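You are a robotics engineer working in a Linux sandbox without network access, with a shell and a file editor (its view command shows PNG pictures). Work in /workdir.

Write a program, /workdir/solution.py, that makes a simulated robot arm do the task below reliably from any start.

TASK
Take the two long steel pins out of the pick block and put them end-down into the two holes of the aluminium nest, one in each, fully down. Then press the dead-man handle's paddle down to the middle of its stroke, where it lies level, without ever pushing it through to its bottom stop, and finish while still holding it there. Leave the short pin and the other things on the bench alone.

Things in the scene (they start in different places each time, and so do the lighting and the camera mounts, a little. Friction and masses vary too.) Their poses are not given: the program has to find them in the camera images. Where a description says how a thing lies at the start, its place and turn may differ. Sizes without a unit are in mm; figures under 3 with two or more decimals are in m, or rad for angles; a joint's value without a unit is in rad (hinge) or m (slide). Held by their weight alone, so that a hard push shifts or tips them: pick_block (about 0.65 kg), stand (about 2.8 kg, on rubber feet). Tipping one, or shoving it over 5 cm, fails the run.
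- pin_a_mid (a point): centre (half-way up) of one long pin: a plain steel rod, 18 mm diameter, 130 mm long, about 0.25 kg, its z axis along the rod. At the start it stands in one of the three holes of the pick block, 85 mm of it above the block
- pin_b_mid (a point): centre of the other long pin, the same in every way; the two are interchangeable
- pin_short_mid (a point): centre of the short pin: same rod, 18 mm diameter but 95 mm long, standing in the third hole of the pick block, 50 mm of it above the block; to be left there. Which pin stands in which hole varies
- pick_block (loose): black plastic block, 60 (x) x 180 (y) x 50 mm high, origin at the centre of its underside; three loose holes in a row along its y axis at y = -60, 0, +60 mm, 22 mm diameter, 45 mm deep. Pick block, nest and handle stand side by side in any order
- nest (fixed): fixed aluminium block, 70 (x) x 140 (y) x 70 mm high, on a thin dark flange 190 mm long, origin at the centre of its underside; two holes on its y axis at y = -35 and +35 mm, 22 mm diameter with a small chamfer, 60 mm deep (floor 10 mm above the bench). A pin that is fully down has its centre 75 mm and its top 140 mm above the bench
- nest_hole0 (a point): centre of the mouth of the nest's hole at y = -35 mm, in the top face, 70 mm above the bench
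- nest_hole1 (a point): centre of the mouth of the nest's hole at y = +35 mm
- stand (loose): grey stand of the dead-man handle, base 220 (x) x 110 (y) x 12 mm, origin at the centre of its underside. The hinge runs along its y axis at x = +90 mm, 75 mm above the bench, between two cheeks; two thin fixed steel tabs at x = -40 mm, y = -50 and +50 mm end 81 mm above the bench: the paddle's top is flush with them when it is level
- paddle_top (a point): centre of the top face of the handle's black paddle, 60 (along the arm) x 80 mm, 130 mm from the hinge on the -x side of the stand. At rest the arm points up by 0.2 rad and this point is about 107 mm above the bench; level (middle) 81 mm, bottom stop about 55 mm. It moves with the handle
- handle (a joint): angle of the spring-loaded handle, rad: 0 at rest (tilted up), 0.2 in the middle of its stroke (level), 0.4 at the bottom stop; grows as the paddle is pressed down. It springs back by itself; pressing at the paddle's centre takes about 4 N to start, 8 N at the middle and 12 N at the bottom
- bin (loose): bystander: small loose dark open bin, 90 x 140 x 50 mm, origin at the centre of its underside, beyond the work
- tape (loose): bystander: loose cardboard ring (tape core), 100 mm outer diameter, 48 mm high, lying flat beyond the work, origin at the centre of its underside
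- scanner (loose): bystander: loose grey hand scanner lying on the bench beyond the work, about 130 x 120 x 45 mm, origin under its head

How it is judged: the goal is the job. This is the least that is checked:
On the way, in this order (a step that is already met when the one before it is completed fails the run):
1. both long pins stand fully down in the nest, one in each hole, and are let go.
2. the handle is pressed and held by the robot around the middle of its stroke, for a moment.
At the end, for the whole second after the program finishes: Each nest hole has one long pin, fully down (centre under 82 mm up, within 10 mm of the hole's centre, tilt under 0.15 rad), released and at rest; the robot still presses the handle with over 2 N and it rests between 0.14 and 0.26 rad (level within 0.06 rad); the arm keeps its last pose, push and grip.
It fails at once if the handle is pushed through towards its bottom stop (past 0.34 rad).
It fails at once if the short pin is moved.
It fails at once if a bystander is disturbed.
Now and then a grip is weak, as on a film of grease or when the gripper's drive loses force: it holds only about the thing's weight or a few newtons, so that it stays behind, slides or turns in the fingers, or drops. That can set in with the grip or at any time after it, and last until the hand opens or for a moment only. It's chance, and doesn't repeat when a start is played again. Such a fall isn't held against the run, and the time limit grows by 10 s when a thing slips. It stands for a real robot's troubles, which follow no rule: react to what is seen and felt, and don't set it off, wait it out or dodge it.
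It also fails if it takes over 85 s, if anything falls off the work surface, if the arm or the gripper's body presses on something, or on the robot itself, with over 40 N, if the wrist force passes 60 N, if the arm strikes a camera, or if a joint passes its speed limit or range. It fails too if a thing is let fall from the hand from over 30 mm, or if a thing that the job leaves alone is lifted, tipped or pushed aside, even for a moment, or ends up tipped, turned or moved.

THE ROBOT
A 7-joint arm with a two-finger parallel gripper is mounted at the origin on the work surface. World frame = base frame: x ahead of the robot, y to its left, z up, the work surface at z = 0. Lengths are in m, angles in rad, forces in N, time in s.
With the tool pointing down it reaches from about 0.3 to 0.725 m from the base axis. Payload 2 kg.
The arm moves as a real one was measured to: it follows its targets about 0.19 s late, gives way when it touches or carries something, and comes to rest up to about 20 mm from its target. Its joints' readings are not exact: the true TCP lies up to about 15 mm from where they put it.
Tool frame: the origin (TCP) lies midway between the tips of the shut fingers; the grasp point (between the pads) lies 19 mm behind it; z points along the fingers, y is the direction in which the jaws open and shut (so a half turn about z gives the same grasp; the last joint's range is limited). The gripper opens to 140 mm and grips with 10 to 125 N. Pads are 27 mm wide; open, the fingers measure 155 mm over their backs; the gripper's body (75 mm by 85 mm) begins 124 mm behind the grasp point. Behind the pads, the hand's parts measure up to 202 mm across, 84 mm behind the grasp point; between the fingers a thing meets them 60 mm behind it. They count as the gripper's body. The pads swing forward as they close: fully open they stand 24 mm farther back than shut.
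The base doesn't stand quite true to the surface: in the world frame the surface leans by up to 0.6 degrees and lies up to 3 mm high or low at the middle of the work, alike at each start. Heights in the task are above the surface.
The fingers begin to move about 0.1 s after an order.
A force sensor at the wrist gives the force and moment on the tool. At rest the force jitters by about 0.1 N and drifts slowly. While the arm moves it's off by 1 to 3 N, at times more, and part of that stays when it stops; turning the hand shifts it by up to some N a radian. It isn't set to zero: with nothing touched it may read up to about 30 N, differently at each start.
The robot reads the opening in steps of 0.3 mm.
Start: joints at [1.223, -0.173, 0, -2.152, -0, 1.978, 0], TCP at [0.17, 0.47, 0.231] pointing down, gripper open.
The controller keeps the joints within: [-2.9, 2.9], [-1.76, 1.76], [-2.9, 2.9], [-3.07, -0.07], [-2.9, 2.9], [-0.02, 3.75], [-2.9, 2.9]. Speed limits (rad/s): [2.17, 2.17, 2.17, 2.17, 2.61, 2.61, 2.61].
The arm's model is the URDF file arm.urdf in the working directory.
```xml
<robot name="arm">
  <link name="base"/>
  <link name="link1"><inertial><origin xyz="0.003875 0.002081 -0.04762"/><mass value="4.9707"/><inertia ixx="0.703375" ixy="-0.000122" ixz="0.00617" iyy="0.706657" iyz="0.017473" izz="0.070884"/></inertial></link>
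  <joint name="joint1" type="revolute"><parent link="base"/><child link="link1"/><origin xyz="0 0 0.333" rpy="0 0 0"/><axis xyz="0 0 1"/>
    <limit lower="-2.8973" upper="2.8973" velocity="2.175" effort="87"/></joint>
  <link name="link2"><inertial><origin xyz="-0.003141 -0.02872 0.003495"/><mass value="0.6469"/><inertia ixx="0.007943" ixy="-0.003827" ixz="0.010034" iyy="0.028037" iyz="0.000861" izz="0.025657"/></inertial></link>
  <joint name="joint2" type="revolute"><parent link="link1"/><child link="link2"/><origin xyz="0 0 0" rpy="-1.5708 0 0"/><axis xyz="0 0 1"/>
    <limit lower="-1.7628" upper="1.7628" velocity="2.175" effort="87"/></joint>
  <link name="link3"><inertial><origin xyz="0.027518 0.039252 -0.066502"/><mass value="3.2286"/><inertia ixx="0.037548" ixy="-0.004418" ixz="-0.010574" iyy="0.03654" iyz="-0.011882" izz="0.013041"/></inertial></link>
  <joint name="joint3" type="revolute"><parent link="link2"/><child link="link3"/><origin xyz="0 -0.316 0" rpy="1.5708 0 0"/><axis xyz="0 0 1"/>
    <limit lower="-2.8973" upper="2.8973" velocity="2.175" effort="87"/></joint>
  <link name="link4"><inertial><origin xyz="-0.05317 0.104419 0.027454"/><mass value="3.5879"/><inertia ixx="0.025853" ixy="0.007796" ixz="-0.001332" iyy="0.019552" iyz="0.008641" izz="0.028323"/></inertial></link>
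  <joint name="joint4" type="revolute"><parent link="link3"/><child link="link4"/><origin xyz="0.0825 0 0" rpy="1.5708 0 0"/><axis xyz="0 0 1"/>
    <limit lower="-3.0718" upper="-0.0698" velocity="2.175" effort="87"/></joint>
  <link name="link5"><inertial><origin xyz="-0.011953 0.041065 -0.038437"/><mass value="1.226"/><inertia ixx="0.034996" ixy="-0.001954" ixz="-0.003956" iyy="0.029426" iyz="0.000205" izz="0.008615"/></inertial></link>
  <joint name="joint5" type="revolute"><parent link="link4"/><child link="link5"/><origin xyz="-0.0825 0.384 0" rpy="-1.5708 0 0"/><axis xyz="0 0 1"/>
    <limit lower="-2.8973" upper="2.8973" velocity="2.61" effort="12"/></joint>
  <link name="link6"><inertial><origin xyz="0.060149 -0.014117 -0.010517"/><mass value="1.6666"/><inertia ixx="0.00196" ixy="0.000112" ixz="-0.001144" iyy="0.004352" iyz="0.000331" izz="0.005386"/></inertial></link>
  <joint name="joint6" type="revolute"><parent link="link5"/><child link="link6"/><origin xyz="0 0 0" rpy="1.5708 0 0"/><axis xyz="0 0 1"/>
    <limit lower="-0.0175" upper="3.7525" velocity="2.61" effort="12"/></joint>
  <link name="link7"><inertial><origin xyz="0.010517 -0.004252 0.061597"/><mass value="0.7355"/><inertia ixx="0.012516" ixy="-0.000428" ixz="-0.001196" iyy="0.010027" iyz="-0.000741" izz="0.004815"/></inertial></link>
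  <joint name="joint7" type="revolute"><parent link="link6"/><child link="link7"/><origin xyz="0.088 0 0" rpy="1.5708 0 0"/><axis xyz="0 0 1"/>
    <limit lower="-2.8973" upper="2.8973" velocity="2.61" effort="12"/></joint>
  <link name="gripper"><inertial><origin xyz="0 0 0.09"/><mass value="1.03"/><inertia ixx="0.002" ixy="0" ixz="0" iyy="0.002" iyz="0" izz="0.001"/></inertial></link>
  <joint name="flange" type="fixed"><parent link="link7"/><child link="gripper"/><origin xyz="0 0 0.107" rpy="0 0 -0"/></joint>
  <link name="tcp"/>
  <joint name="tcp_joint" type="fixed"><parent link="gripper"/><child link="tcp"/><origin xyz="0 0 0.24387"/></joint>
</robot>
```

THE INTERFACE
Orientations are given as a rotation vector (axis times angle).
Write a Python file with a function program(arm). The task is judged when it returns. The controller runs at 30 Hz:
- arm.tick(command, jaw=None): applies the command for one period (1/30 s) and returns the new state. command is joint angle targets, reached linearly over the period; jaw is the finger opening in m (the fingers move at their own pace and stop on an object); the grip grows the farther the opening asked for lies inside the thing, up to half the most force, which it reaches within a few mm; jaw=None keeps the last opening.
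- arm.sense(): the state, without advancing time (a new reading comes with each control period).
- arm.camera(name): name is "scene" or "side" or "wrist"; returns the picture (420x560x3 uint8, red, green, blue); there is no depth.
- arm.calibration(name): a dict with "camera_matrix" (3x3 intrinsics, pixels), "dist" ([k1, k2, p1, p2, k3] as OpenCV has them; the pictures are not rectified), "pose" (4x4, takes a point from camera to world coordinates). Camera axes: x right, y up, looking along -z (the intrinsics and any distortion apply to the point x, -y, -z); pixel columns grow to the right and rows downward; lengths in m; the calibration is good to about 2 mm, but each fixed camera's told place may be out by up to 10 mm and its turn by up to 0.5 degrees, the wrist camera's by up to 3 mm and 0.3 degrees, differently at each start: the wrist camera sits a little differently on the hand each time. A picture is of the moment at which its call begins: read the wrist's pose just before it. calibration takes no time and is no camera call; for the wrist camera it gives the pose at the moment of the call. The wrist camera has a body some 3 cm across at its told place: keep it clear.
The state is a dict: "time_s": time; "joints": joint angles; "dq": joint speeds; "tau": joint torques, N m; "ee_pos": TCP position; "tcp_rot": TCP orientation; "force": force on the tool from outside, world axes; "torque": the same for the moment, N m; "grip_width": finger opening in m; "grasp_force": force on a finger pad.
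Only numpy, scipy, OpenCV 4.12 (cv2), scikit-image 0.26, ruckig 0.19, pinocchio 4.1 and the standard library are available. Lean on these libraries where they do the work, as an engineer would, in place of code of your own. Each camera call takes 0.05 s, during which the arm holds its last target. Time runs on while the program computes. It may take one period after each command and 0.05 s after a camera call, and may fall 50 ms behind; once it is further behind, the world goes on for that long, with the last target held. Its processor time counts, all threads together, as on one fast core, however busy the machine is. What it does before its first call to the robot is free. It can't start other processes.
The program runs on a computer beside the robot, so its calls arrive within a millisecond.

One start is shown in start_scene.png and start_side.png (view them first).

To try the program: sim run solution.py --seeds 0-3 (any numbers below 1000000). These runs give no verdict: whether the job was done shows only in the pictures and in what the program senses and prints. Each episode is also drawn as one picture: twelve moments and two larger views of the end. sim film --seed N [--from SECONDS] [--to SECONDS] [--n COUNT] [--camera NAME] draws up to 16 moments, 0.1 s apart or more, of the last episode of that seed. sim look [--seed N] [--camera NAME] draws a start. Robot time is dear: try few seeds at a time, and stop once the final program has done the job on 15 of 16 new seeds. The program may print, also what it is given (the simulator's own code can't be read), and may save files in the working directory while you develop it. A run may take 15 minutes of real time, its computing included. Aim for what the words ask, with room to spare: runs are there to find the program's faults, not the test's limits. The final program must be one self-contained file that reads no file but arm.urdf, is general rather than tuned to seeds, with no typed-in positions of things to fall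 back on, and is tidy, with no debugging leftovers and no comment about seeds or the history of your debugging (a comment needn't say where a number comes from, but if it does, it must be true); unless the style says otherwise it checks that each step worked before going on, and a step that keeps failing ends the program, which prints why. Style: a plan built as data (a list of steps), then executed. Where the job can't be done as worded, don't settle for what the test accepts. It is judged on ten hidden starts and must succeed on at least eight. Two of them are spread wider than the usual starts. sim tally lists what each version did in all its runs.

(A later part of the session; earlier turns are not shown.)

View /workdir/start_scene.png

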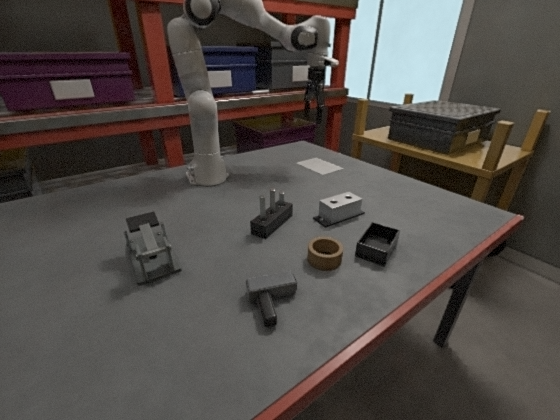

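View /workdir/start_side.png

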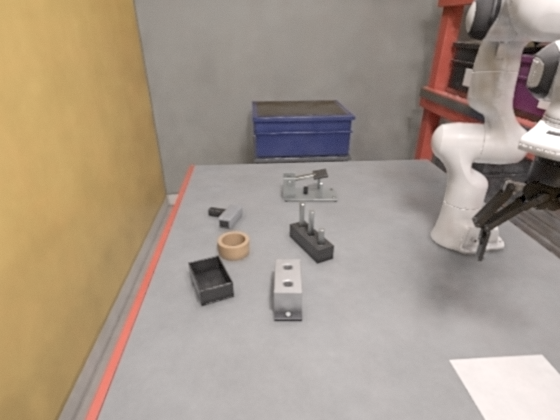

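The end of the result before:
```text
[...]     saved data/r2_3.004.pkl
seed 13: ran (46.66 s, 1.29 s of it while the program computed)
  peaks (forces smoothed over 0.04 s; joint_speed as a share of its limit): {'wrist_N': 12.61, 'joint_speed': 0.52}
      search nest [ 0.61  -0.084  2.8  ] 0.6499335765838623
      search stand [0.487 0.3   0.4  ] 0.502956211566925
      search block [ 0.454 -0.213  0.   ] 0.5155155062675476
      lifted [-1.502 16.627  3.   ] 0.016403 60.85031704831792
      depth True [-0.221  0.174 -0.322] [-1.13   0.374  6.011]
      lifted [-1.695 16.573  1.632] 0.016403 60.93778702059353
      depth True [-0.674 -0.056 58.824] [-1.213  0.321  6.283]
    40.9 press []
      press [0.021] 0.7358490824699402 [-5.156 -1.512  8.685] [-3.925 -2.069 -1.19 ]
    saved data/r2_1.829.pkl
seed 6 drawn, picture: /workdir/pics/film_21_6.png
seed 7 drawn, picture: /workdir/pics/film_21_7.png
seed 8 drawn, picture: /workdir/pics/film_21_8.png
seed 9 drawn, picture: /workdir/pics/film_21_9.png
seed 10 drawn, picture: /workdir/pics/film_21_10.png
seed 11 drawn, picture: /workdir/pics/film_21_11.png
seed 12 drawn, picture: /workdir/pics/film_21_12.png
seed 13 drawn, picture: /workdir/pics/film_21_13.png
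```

```bash
cd /workdir; awk '/^seed 13: /,/saved/' r2.txt;  awk '/^seed 9: /,/saved/' r2.txt | tail -12; cat > dev/tr.py <<'E'
import pickle,sys,numpy as np
np.set_printoptions(precision=1,suppress=True,linewidth=200)
log,sh=pickle.load(open(sys.argv[1],'rb'));a,b,n=map(float,sys.argv[2:5])
for c,s,j in [l for l in log if a<=l[1]['time_s']<=b][::int(n)]: print('%.2f'%s['time_s'],s['ee_pos']*1e3,s['force'],(s['torque']*100),'%.1f %.1f'%(s['grip_width']*1e3,s['grasp_force']),j)
E
echo 9; python dev/tr.py data/r2_3.949.pkl 16 20 3; echo 8;  python dev/tr.py data/r2_0.134.pkl 30.5 35 3; echo 13; python dev/tr.py data/r2_1.829.pkl 20 23 2
```

View /workdir/pics/film_21_13.png

View /workdir/pics/film_21_8.png

View /workdir/pics/film_21_9.png

```text
seed 13: ran (46.66 s, 1.29 s of it while the program computed)
  peaks (forces smoothed over 0.04 s; joint_speed as a share of its limit): {'wrist_N': 12.61, 'joint_speed': 0.52}
  printed:
    0.0 survey []
      search nest [ 0.61  -0.084  2.8  ] 0.6499335765838623
      search stand [0.487 0.3   0.4  ] 0.502956211566925
      search block [ 0.454 -0.213  0.   ] 0.5155155062675476
      pin top [ 1.3  1.4 -0.1] 0.23
      pin top [ 0.1  0.6 -0.1] 1.0
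      pin top [-0.5  0.2 -0.1] 0.21
      pin top [0.2 0.3 0.3] 1.0
      pin top [0.2 0.4 0.3] 1.0
      pin top [-0.2  0.9 -0.3] 0.25
    7.1 inspect ['nest']
    11.2 inspect ['block']
    12.7 pick [0]
      pin top [ 0.2  0.7 -0. ] 0.94
      pin top [0.8 1.  0.2] 0.68
      in hand before [  1.239   0.802 -57.804] [-1.78  16.792  4.934]
      pin top [-1.1  0.   0.1] 0.75
      in hand [  1.408  -0.587 -57.775] [-1.77  16.875  5.355] 0.016403 60.94468004266389
      pin top [-0.3  0.1  0.1] 0.72
      lifted [-1.502 16.627  3.   ] 0.016403 60.85031704831792
    18.8 insert [0]
      pin top [0.4 0.1 0.2] 0.62
      nest [-0.241 -0.066  0.693] 0.8833354115486145 [-1.68  17.345  3.072] 0.016403 60.778353845969946
      depth True [-0.221  0.174 -0.322] [-1.13   0.374  6.011]
      pin top [ 0.3 -1.5  0.2] 0.75
    24.3 pick [1]
      pin top [-0.   0.7  0. ] 0.97
      pin top [0.6 0.8 0.2] 0.66
      in hand before [  1.07    0.465 -57.657] [-1.661 16.684  5.036]
      pin top [ 0.3 -0.2 -0. ] 0.66
      in hand [  0.85    0.707 -57.518] [-1.794 16.414  6.285] 0.016403 61.18762698435603
      pin top [-0.1 -0.1  0.3] 0.75
      lifted [-1.695 16.573  1.632] 0.016403 60.93778702059353
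    31.6 insert [1]
      pin top [-0.1 -0.2  0.2] 0.69
      nest [ 0.184 -0.476 -0.35 ] 0.8349376320838928 [-1.735 17.253  1.5  ] 0.016403 60.87510871220729
      depth True [-0.674 -0.056 58.824] [-1.213  0.321  6.283]
      pin top [2.1 0.  0.1] 0.91
    38.7 inspect ['stand']
    40.9 press []
      press [0.021] 0.7358490824699402 [-5.156 -1.512  8.685] [-3.925 -2.069 -1.19 ]
    saved data/r2_1.829.pkl
    12.2 pick [0]
      pin top [ 0.2  0.2 -0.1] 0.94
      pin top [-0.3 -0.   0. ] 0.88
      in hand before [ -0.008   0.611 -57.531] [-6.976 -2.612 -5.663]
      pin top [ 0.3 -0.1 -0. ] 0.84
      in hand [  0.056   0.268 -57.535] [-7.019 -2.502 -5.484] 0.01745 19.045668840408325
      pin top [ 0.3 -2.   0.1] 0.19
      lifted [-7.004 -2.639 -5.638] 0.008027000000000001 0.0
    18.0 insert [0]
      pin top [ 0.4 -0.5  0. ] 0.19
      nest [ 0.08  -0.184  0.987] 0.9213483333587646 [-7.035 -2.993 -5.649] 0.008027000000000001 0.0
    saved data/r2_3.949.pkl
9
16.07 [ 454.9 -414.4   85.5] [-6.8 -2.6 -5.7] [1.9 3.5 8.1] 17.4 18.9 0.008
16.18 [ 454.9 -414.5   85.5] [-6.6 -2.8 -6.8] [ 0.4 -0.4  8.1] 17.4 18.9 0.008
16.27 [ 455.3 -414.8   87.3] [-7.  -2.6 -8.5] [ 1.7 14.9  7.5] 17.4 18.2 0.008
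16.38 [ 455.4 -415.    95.3] [-7.1 -2.  -8. ] [ 3.7 18.3  8.3] 17.4 15.2 0.008
16.48 [ 455.3 -415.1  107. ] [-6.9 -2.4 -6.9] [ 2.4 19.3  7.5] 17.4 11.7 0.008
16.57 [ 455.1 -415.1  118.5] [-6.9 -2.6 -7.3] [ 2.2 12.7  7.1] 16.8 18.3 0.008
16.68 [ 454.8 -415.   128.5] [-6.9 -2.4 -7.4] [4.1 6.2 7.9] 16.4 18.3 0.008
16.77 [ 454.5 -414.8  136.7] [-7.3 -2.8 -6.3] [3.2 6.1 8.5] 16.1 18.3 0.008
16.88 [ 454.1 -414.5  140.1] [-6.9 -2.8 -6.4] [3.5 8.2 7.9] 15.7 18.3 0.008
16.98 [ 454.  -414.5  140.1] [-7.  -2.6 -6.2] [5.4 8.  7.6] 15.7 18.4 0.008
17.07 [ 454.1 -414.6  141. ] [-7.  -2.8 -8.6] [2.4 6.9 7.3] 15.4 18.3 0.008
17.18 [ 454.6 -415.   148. ] [-6.5 -1.9 -8.2] [18.2 -1.7  6.6] 8.4 0.0 0.008
17.27 [ 454.9 -415.7  166.6] [-7.2 -2.8 -7.1] [4.2 5.9 8. ] 8.0 0.0 0.008
17.38 [ 454.5 -415.6  191.1] [-7.  -2.7 -5.7] [2.4 8.3 7.9] 8.0 0.0 0.008
17.48 [ 453.5 -415.   214. ] [-7.  -2.4 -4.2] [ 4.2 10.   8.6] 8.0 0.0 0.008
17.57 [ 452.6 -414.3  229.3] [-7.2 -2.8 -3.9] [ 5.2 13.4  8.1] 8.0 0.0 0.008
17.68 [ 452.2 -413.9  233.9] [-7.  -2.8 -4.7] [3.5 9.2 8.7] 8.0 0.0 0.008
17.77 [ 451.7 -413.6  232.5] [-6.9 -3.  -5.6] [3.6 9.8 8.3] 8.0 0.0 0.008
17.88 [ 451.8 -413.6  232.1] [-7.  -2.4 -6. ] [ 5.7 10.7  8.1] 8.0 0.0 0.008
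17.98 [ 452.5 -414.3  233.4] [-6.9 -2.4 -5.8] [2.8 8.1 8.3] 8.0 0.0 0.008
18.12 [ 452.9 -414.6  234.2] [-6.7 -3.1 -5.4] [-0.5  4.3  8.2] 8.0 0.0 0.008
18.23 [ 452.9 -414.6  234.2] [-7.1 -2.5 -5.4] [2.9 9.1 8.8] 8.0 0.0 0.008
18.32 [ 453.2 -413.1  234.1] [-7.8 -4.  -5.5] [-15.8  14.8   7.9] 8.0 0.0 0.008
18.43 [ 455.7 -403.7  234. ] [-8.1 -5.6 -5.5] [-22.6  19.9   6.2] 8.0 0.0 0.008
18.52 [ 462.7 -383.2  234.1] [-8.7 -5.3 -5.9] [-21.5  18.2   7.4] 8.0 0.0 0.008
18.62 [ 474.2 -352.6  234.3] [-7.8 -4.9 -5.7] [-17.3  14.7   8. ] 8.0 0.0 0.008
18.73 [ 488.2 -313.2  234.5] [-6.7 -3.9 -5.5] [-4.5 11.3  9. ] 8.0 0.0 0.008
18.82 [ 503.  -270.2  234.7] [-7.1 -2.8 -5.6] [7.1 6.8 9. ] 8.0 0.0 0.008
18.93 [ 517.  -228.3  234.6] [-6.6 -1.4 -5.5] [5.1 9.4 9.8] 8.0 0.0 0.008
19.02 [ 530.5 -187.6  234.2] [-7.6 -3.  -5.5] [ 4.  12.6  8.8] 8.0 0.0 0.008
19.12 [ 543.1 -147.6  234. ] [-6.9 -2.4 -6.4] [12.2  3.6  9.8] 8.0 0.0 0.008
19.23 [ 554.  -113.   234.2] [-7.9 -2.  -5.7] [24.5  3.1 10. ] 8.0 0.0 0.008
19.32 [562.4 -87.7 234.6] [-6.2 -0.7 -5.1] [23.4  1.7  9.7] 8.0 0.0 0.008
19.43 [567.2 -72.4 234.8] [-6.5 -1.  -5.5] [24.4  2.8 10.1] 8.0 0.0 0.008
19.52 [568.9 -66.3 234.7] [-6.6 -2.  -5.7] [15.1  6.5  9.6] 8.0 0.0 0.008
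19.62 [569.1 -65.7 234.5] [-7.1 -3.  -5.7] [1.  9.4 8.1] 8.0 0.0 0.008
19.73 [569.1 -65.5 234. ] [-7.1 -3.  -5.1] [ 0.8  7.5 10.2] 8.0 0.0 0.008
19.82 [569.2 -64.5 230. ] [-6.7 -2.6 -3.5] [ 1.8 10.2  9.8] 8.0 0.0 0.008
19.93 [570.  -63.8 216.6] [-6.9 -2.8 -4.3] [ 6.3  7.5 10.6] 8.0 0.0 0.008
8
30.52 [484.5 307.4 134.6] [1.  5.9 5.8] [20.6  5.9 -0.4] 16.1 13.1 0.008
30.62 [484.3 307.2 135.1] [1.2 5.8 6.3] [21.   4.4 -0. ] 16.1 13.1 0.008
30.73 [484.5 307.3 135.4] [1.1 6.1 4.2] [20.6  8.  -1.1] 16.1 13.1 0.008
30.82 [484.7 307.4 139.5] [0.8 6.2 3.6] [20.6  6.9  0.2] 10.5 0.0 0.008
30.93 [485.3 307.7 154.3] [1.6 5.8 4.4] [22.   8.1 -0.3] 8.0 0.0 0.008
31.02 [485.6 307.6 177.8] [1.2 5.8 5.4] [20.7  6.3 -0.1] 8.0 0.0 0.008
31.12 [485.  307.1 202.7] [1.2 5.8 7.3] [20.4  8.9  1. ] 8.0 0.0 0.008
31.23 [484.  306.3 222.4] [0.6 5.9 8.2] [18.   9.9  0. ] 8.0 0.0 0.008
31.32 [483.2 305.7 232.4] [0.8 5.  8.2] [16.6 12.3 -1.1] 8.0 0.0 0.008
31.43 [482.7 305.3 233.2] [0.8 5.5 6.1] [18.  11.2  0.3] 8.0 0.0 0.008
31.52 [482.6 305.2 232.2] [1.3 5.8 5.6] [19.8  8.3  0.1] 8.0 0.0 0.008
31.62 [483.2 305.6 233.1] [1.4 6.  6.1] [20.9  6.7  0.9] 8.0 0.0 0.008
31.73 [483.8 306.  234.2] [1.4 5.9 6.7] [22.2  5.4  0.7] 8.0 0.0 0.008
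31.88 [483.9 306.  234.3] [1.1 5.8 5.9] [20.1  8.9 -1.3] 8.0 0.0 0.008
31.98 [484.1 305.5 234.2] [1.  6.8 6.1] [31.   8.8  0.4] 8.0 0.0 0.008
32.08 [484.5 300.4 234.1] [1.5 7.6 6.2] [41.8  4.9  1.4] 8.0 0.0 0.008
32.17 [483.8 285.7 233.9] [1.1 7.7 6.1] [43.8  7.7  1.1] 8.0 0.0 0.008
32.27 [482.8 260.5 234.1] [1.7 7.  6.4] [42.7  6.1  0.9] 8.0 0.0 0.008
32.38 [481.3 225.6 234.5] [1.7 7.3 7.2] [39.5  5.   2. ] 8.0 0.0 0.008
32.48 [479.1 182.9 234.9] [1.5 6.8 6.1] [27.3  6.2  2.1] 8.0 0.0 0.008
32.58 [476.6 137.4 235.2] [2.  6.5 5.3] [16.6  7.2  1.1] 8.0 0.0 0.008
32.67 [473.9  93.  235. ] [1.6 6.6 8. ] [20.2  5.9  1.6] 8.0 0.0 0.008
32.77 [470.8  49.  234.5] [2.6 4.4 7. ] [22.9  6.9  1.9] 8.0 0.0 0.008
32.88 [468.    4.5 234. ] [2.2 5.3 6.6] [23.3  5.2  2.4] 8.0 0.0 0.008
32.98 [465.2 -40.8 233.8] [2.1 5.4 6.4] [22.1 10.3  1.9] 8.0 0.0 0.008
33.08 [461.  -86.5 233.7] [1.8 6.8 6.3] [19.7  7.3  2. ] 8.0 0.0 0.008
33.17 [ 458.5 -132.2  234.2] [2.2 6.1 6.5] [19.5 -0.2  3.2] 8.0 0.0 0.008
33.27 [ 456.4 -177.6  234.8] [2.1 6.  5.8] [21.9  2.8  2.9] 8.0 0.0 0.008
33.38 [ 454.6 -222.3  234.7] [2.1 6.  6.2] [11.1  2.6  3.1] 8.0 0.0 0.008
33.48 [ 452.7 -262.4  234.3] [2.2 4.3 6.3] [-1.6  1.1  2.2] 8.0 0.0 0.008
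33.58 [ 450.  -292.5  233.6] [2.7 4.5 6.5] [-2.1  1.4  2.4] 8.0 0.0 0.008
33.67 [ 447.8 -311.8  233.6] [2.2 4.2 6.3] [-1.9  1.9  1.9] 8.0 0.0 0.008
33.77 [ 446.4 -321.3  234.2] [2.3 4.2 6.3] [2.3 1.9 2.1] 8.0 0.0 0.008
33.88 [ 445.9 -323.5  234.9] [2.5 5.5 6.4] [17.6  3.5  2.9] 8.0 0.0 0.008
33.98 [ 446.  -323.7  235. ] [2.8 5.7 6.6] [21.2  0.2  3. ] 8.0 0.0 0.008
34.08 [ 445.4 -324.1  233.8] [2.3 5.8 7.3] [21.   3.6  2.7] 8.0 0.0 0.008
34.17 [ 445.8 -324.6  226.8] [2.6 5.9 8.5] [21.4 -1.5  2.5] 8.0 0.0 0.008
34.27 [ 446.3 -324.9  210.2] [2.8 6.  6.7] [21.2 -3.3  3.2] 8.0 0.0 0.008
34.38 [ 446.4 -324.8  189.2] [2.5 5.3 5.3] [18.5  1.1  2.6] 8.0 0.0 0.008
34.48 [ 446.7 -324.9  171.1] [3.  5.7 5. ] [18.3  1.5  2.5] 8.0 0.0 0.008
34.58 [ 447.2 -325.2  161.7] [2.5 5.6 4.6] [20.3 -0.4  3. ] 8.0 0.0 0.008
34.67 [ 447.8 -325.6  161.3] [2.9 5.9 6.1] [21.2 -5.1  2.5] 8.0 0.0 0.008
34.77 [ 448.  -325.7  162.1] [2.6 5.6 6.5] [18.8 -2.6  3.3] 8.0 0.0 0.008
34.88 [ 447.6 -325.4  161.5] [2.3 5.7 6.3] [19.4  1.1  2.6] 8.0 0.0 0.008
13
20.01 [614.8 -56.6 232. ] [-0.4 19.   3. ] [  6.   -8.9 -23.4] 16.4 60.8 0.008
20.07 [617.6 -51.6 232.5] [-1.2 18.7  3. ] [  3.   -4.1 -23.6] 16.4 60.8 0.008
20.14 [618.7 -49.7 232.8] [-1.6 17.8  3.2] [ -5.8   1.4 -22.9] 16.4 60.8 0.008
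20.21 [618.8 -49.6 232.9] [-1.5 17.1  3.2] [-20.    1.7 -23.2] 16.4 60.8 0.008
20.27 [618.8 -49.9 232.8] [-1.9 17.   3.1] [-21.1   8.8 -23. ] 16.4 60.8 0.008
20.34 [618.7 -49.9 232.1] [-1.9 17.4  3.7] [-16.9   6.8 -22.7] 16.4 60.8 0.008
20.41 [618.8 -49.9 229.9] [-1.4 16.7  4.8] [-17.9   9.7 -21.6] 16.4 60.8 0.008
20.48 [619.2 -49.9 224.1] [-1.3 16.8  5.6] [-19.8   8.8 -22.7] 16.4 60.8 0.008
20.54 [619.6 -49.9 214. ] [-1.2 17.4  4.3] [-18.4   6.5 -21.6] 16.4 60.8 0.008
20.61 [619.7 -49.8 200.8] [-1.5 17.3  3.6] [-17.4   7.1 -22.9] 16.4 60.8 0.008
20.68 [619.8 -49.8 186.7] [-1.5 17.5  2.3] [-18.9   7.5 -22.1] 16.4 60.8 0.008
20.74 [619.9 -49.8 173.9] [-1.6 16.7  2. ] [-20.    7.1 -23.5] 16.4 60.8 0.008
20.81 [620.1 -49.7 164.1] [-1.7 17.5  0.7] [-19.5   6.3 -22.4] 16.4 60.8 0.008
20.88 [620.4 -49.7 158.7] [-1.5 17.8  0.8] [-19.8   4.6 -23. ] 16.4 60.8 0.008
20.94 [620.6 -49.7 157.8] [-1.7 17.4  2.3] [-18.7  10.2 -22.2] 16.4 60.8 0.008
21.01 [621.  -49.7 158.7] [-1.8 17.1  2.8] [-19.1   9.9 -21.2] 16.4 60.8 0.008
21.07 [621.3 -49.8 159.6] [-1.4 17.5  3.6] [-18.2   4.8 -23. ] 16.4 60.8 0.008
21.14 [621.1 -49.8 159.4] [-1.7 17.3  3.2] [-18.8   9.6 -21.3] 16.4 60.8 0.008
21.21 [620.5 -49.7 158.9] [-1.5 17.4  3. ] [-18.1  10.6 -22.1] 16.4 60.8 0.008
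21.27 [620.  -49.6 158.3] [-1.5 17.4  2.7] [-18.    8.8 -21.4] 16.4 60.8 0.008
21.34 [619.8 -49.6 158. ] [-1.7 17.4  2.9] [-18.   10.7 -22.2] 16.4 60.8 0.008
21.41 [619.9 -49.7 158.1] [-1.7 17.4  2.9] [-17.5   6.4 -22.7] 16.4 60.8 0.008
21.48 [620.  -49.7 158.1] [-1.6 17.4  3.2] [-17.5   3.1 -22.8] 16.4 60.8 0.008
21.59 [620.  -49.6 158.1] [-1.7 17.4  3. ] [-17.5   9.  -22. ] 16.4 60.8 0.008
21.66 [620.  -49.6 158.1] [-1.7 17.4  3.1] [-17.3   7.7 -22.2] 16.4 60.8 0.008
21.73 [620.  -49.6 157.5] [-1.8 17.3  3.9] [-18.    7.7 -22.7] 16.4 60.8 0.008
21.79 [620.  -49.6 155.5] [-1.7 17.2  3.1] [-18.6   7.6 -22.8] 16.4 60.8 0.008
21.86 [620.  -49.6 153.3] [-1.6 17.2  3.1] [-18.8   9.3 -22.2] 16.4 60.8 0.008
21.93 [620.  -49.6 151. ] [-1.7 17.4  3. ] [-18.4   8.9 -22.3] 16.4 60.8 0.008
21.99 [620.  -49.5 148.6] [-1.6 17.4  3.3] [-18.1   8.7 -22.3] 16.4 60.8 0.008
22.06 [620.2 -49.5 146.7] [-2.8 17.9  9.2] [  3.7  62.6 -23.7] 16.4 61.5 0.008
22.12 [620.6 -49.3 146.7] [-1.9 17.4  5.8] [-10.7  27.9 -22.5] 16.4 61.3 0.008
22.19 [620.8 -49.3 146.6] [-2.5 17.5  7.6] [ -5.6  50.9 -22.9] 16.4 61.3 0.008
22.26 [620.9 -49.3 146.4] [-3.  17.8  9.7] [  0.4  70.9 -23.8] 16.4 61.3 0.008
22.32 [620.9 -49.4 146.3] [-3.5 17.9 11. ] [  4.1  86.4 -23.6] 16.4 61.4 0.008
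22.39 [621.5 -49.4 151.4] [-2.6 17.1 18.3] [-12.9  47.6 -16.7] 16.4 61.0 0.046
22.46 [621.3 -49.3 149.4] [-1.9 17.4  2.6] [-15.7   9.7 -22.5] 16.4 61.1 0.046
22.52 [618.9 -49.1 144.1] [-2.6 17.7  4. ] [-11.8  24.5 -22.6] 30.4 0.0 0.046
22.59 [618. -49. 141.] [-1.  17.3  4. ] [-19.6  -2.8 -23.2] 45.0 0.0 0.046
22.66 [617.9 -49.  140.7] [-1.7 17.2  4.5] [-18.6   4.6 -23.1] 46.1 0.0 0.046
22.73 [618.8 -49.1 141.7] [-1.5 17.5  4.5] [-17.    8.3 -21.6] 46.1 0.0 0.046
22.79 [620.  -49.2 143. ] [-1.7 17.6  4.4] [-15.8   7.8 -22.6] 46.1 0.0 0.046
22.86 [621.3 -49.3 145.3] [-1.6 17.4  4.2] [-18.6   4.8 -22.1] 46.1 0.0 0.046
22.93 [622.2 -49.4 149.5] [-1.4 17.1  3.5] [-17.5   5.6 -23.4] 46.1 0.0 0.046
22.99 [622.2 -49.4 155.5] [-1.2 17.7  4.1] [-16.6   5.9 -23.4] 46.1 0.0 0.046
```

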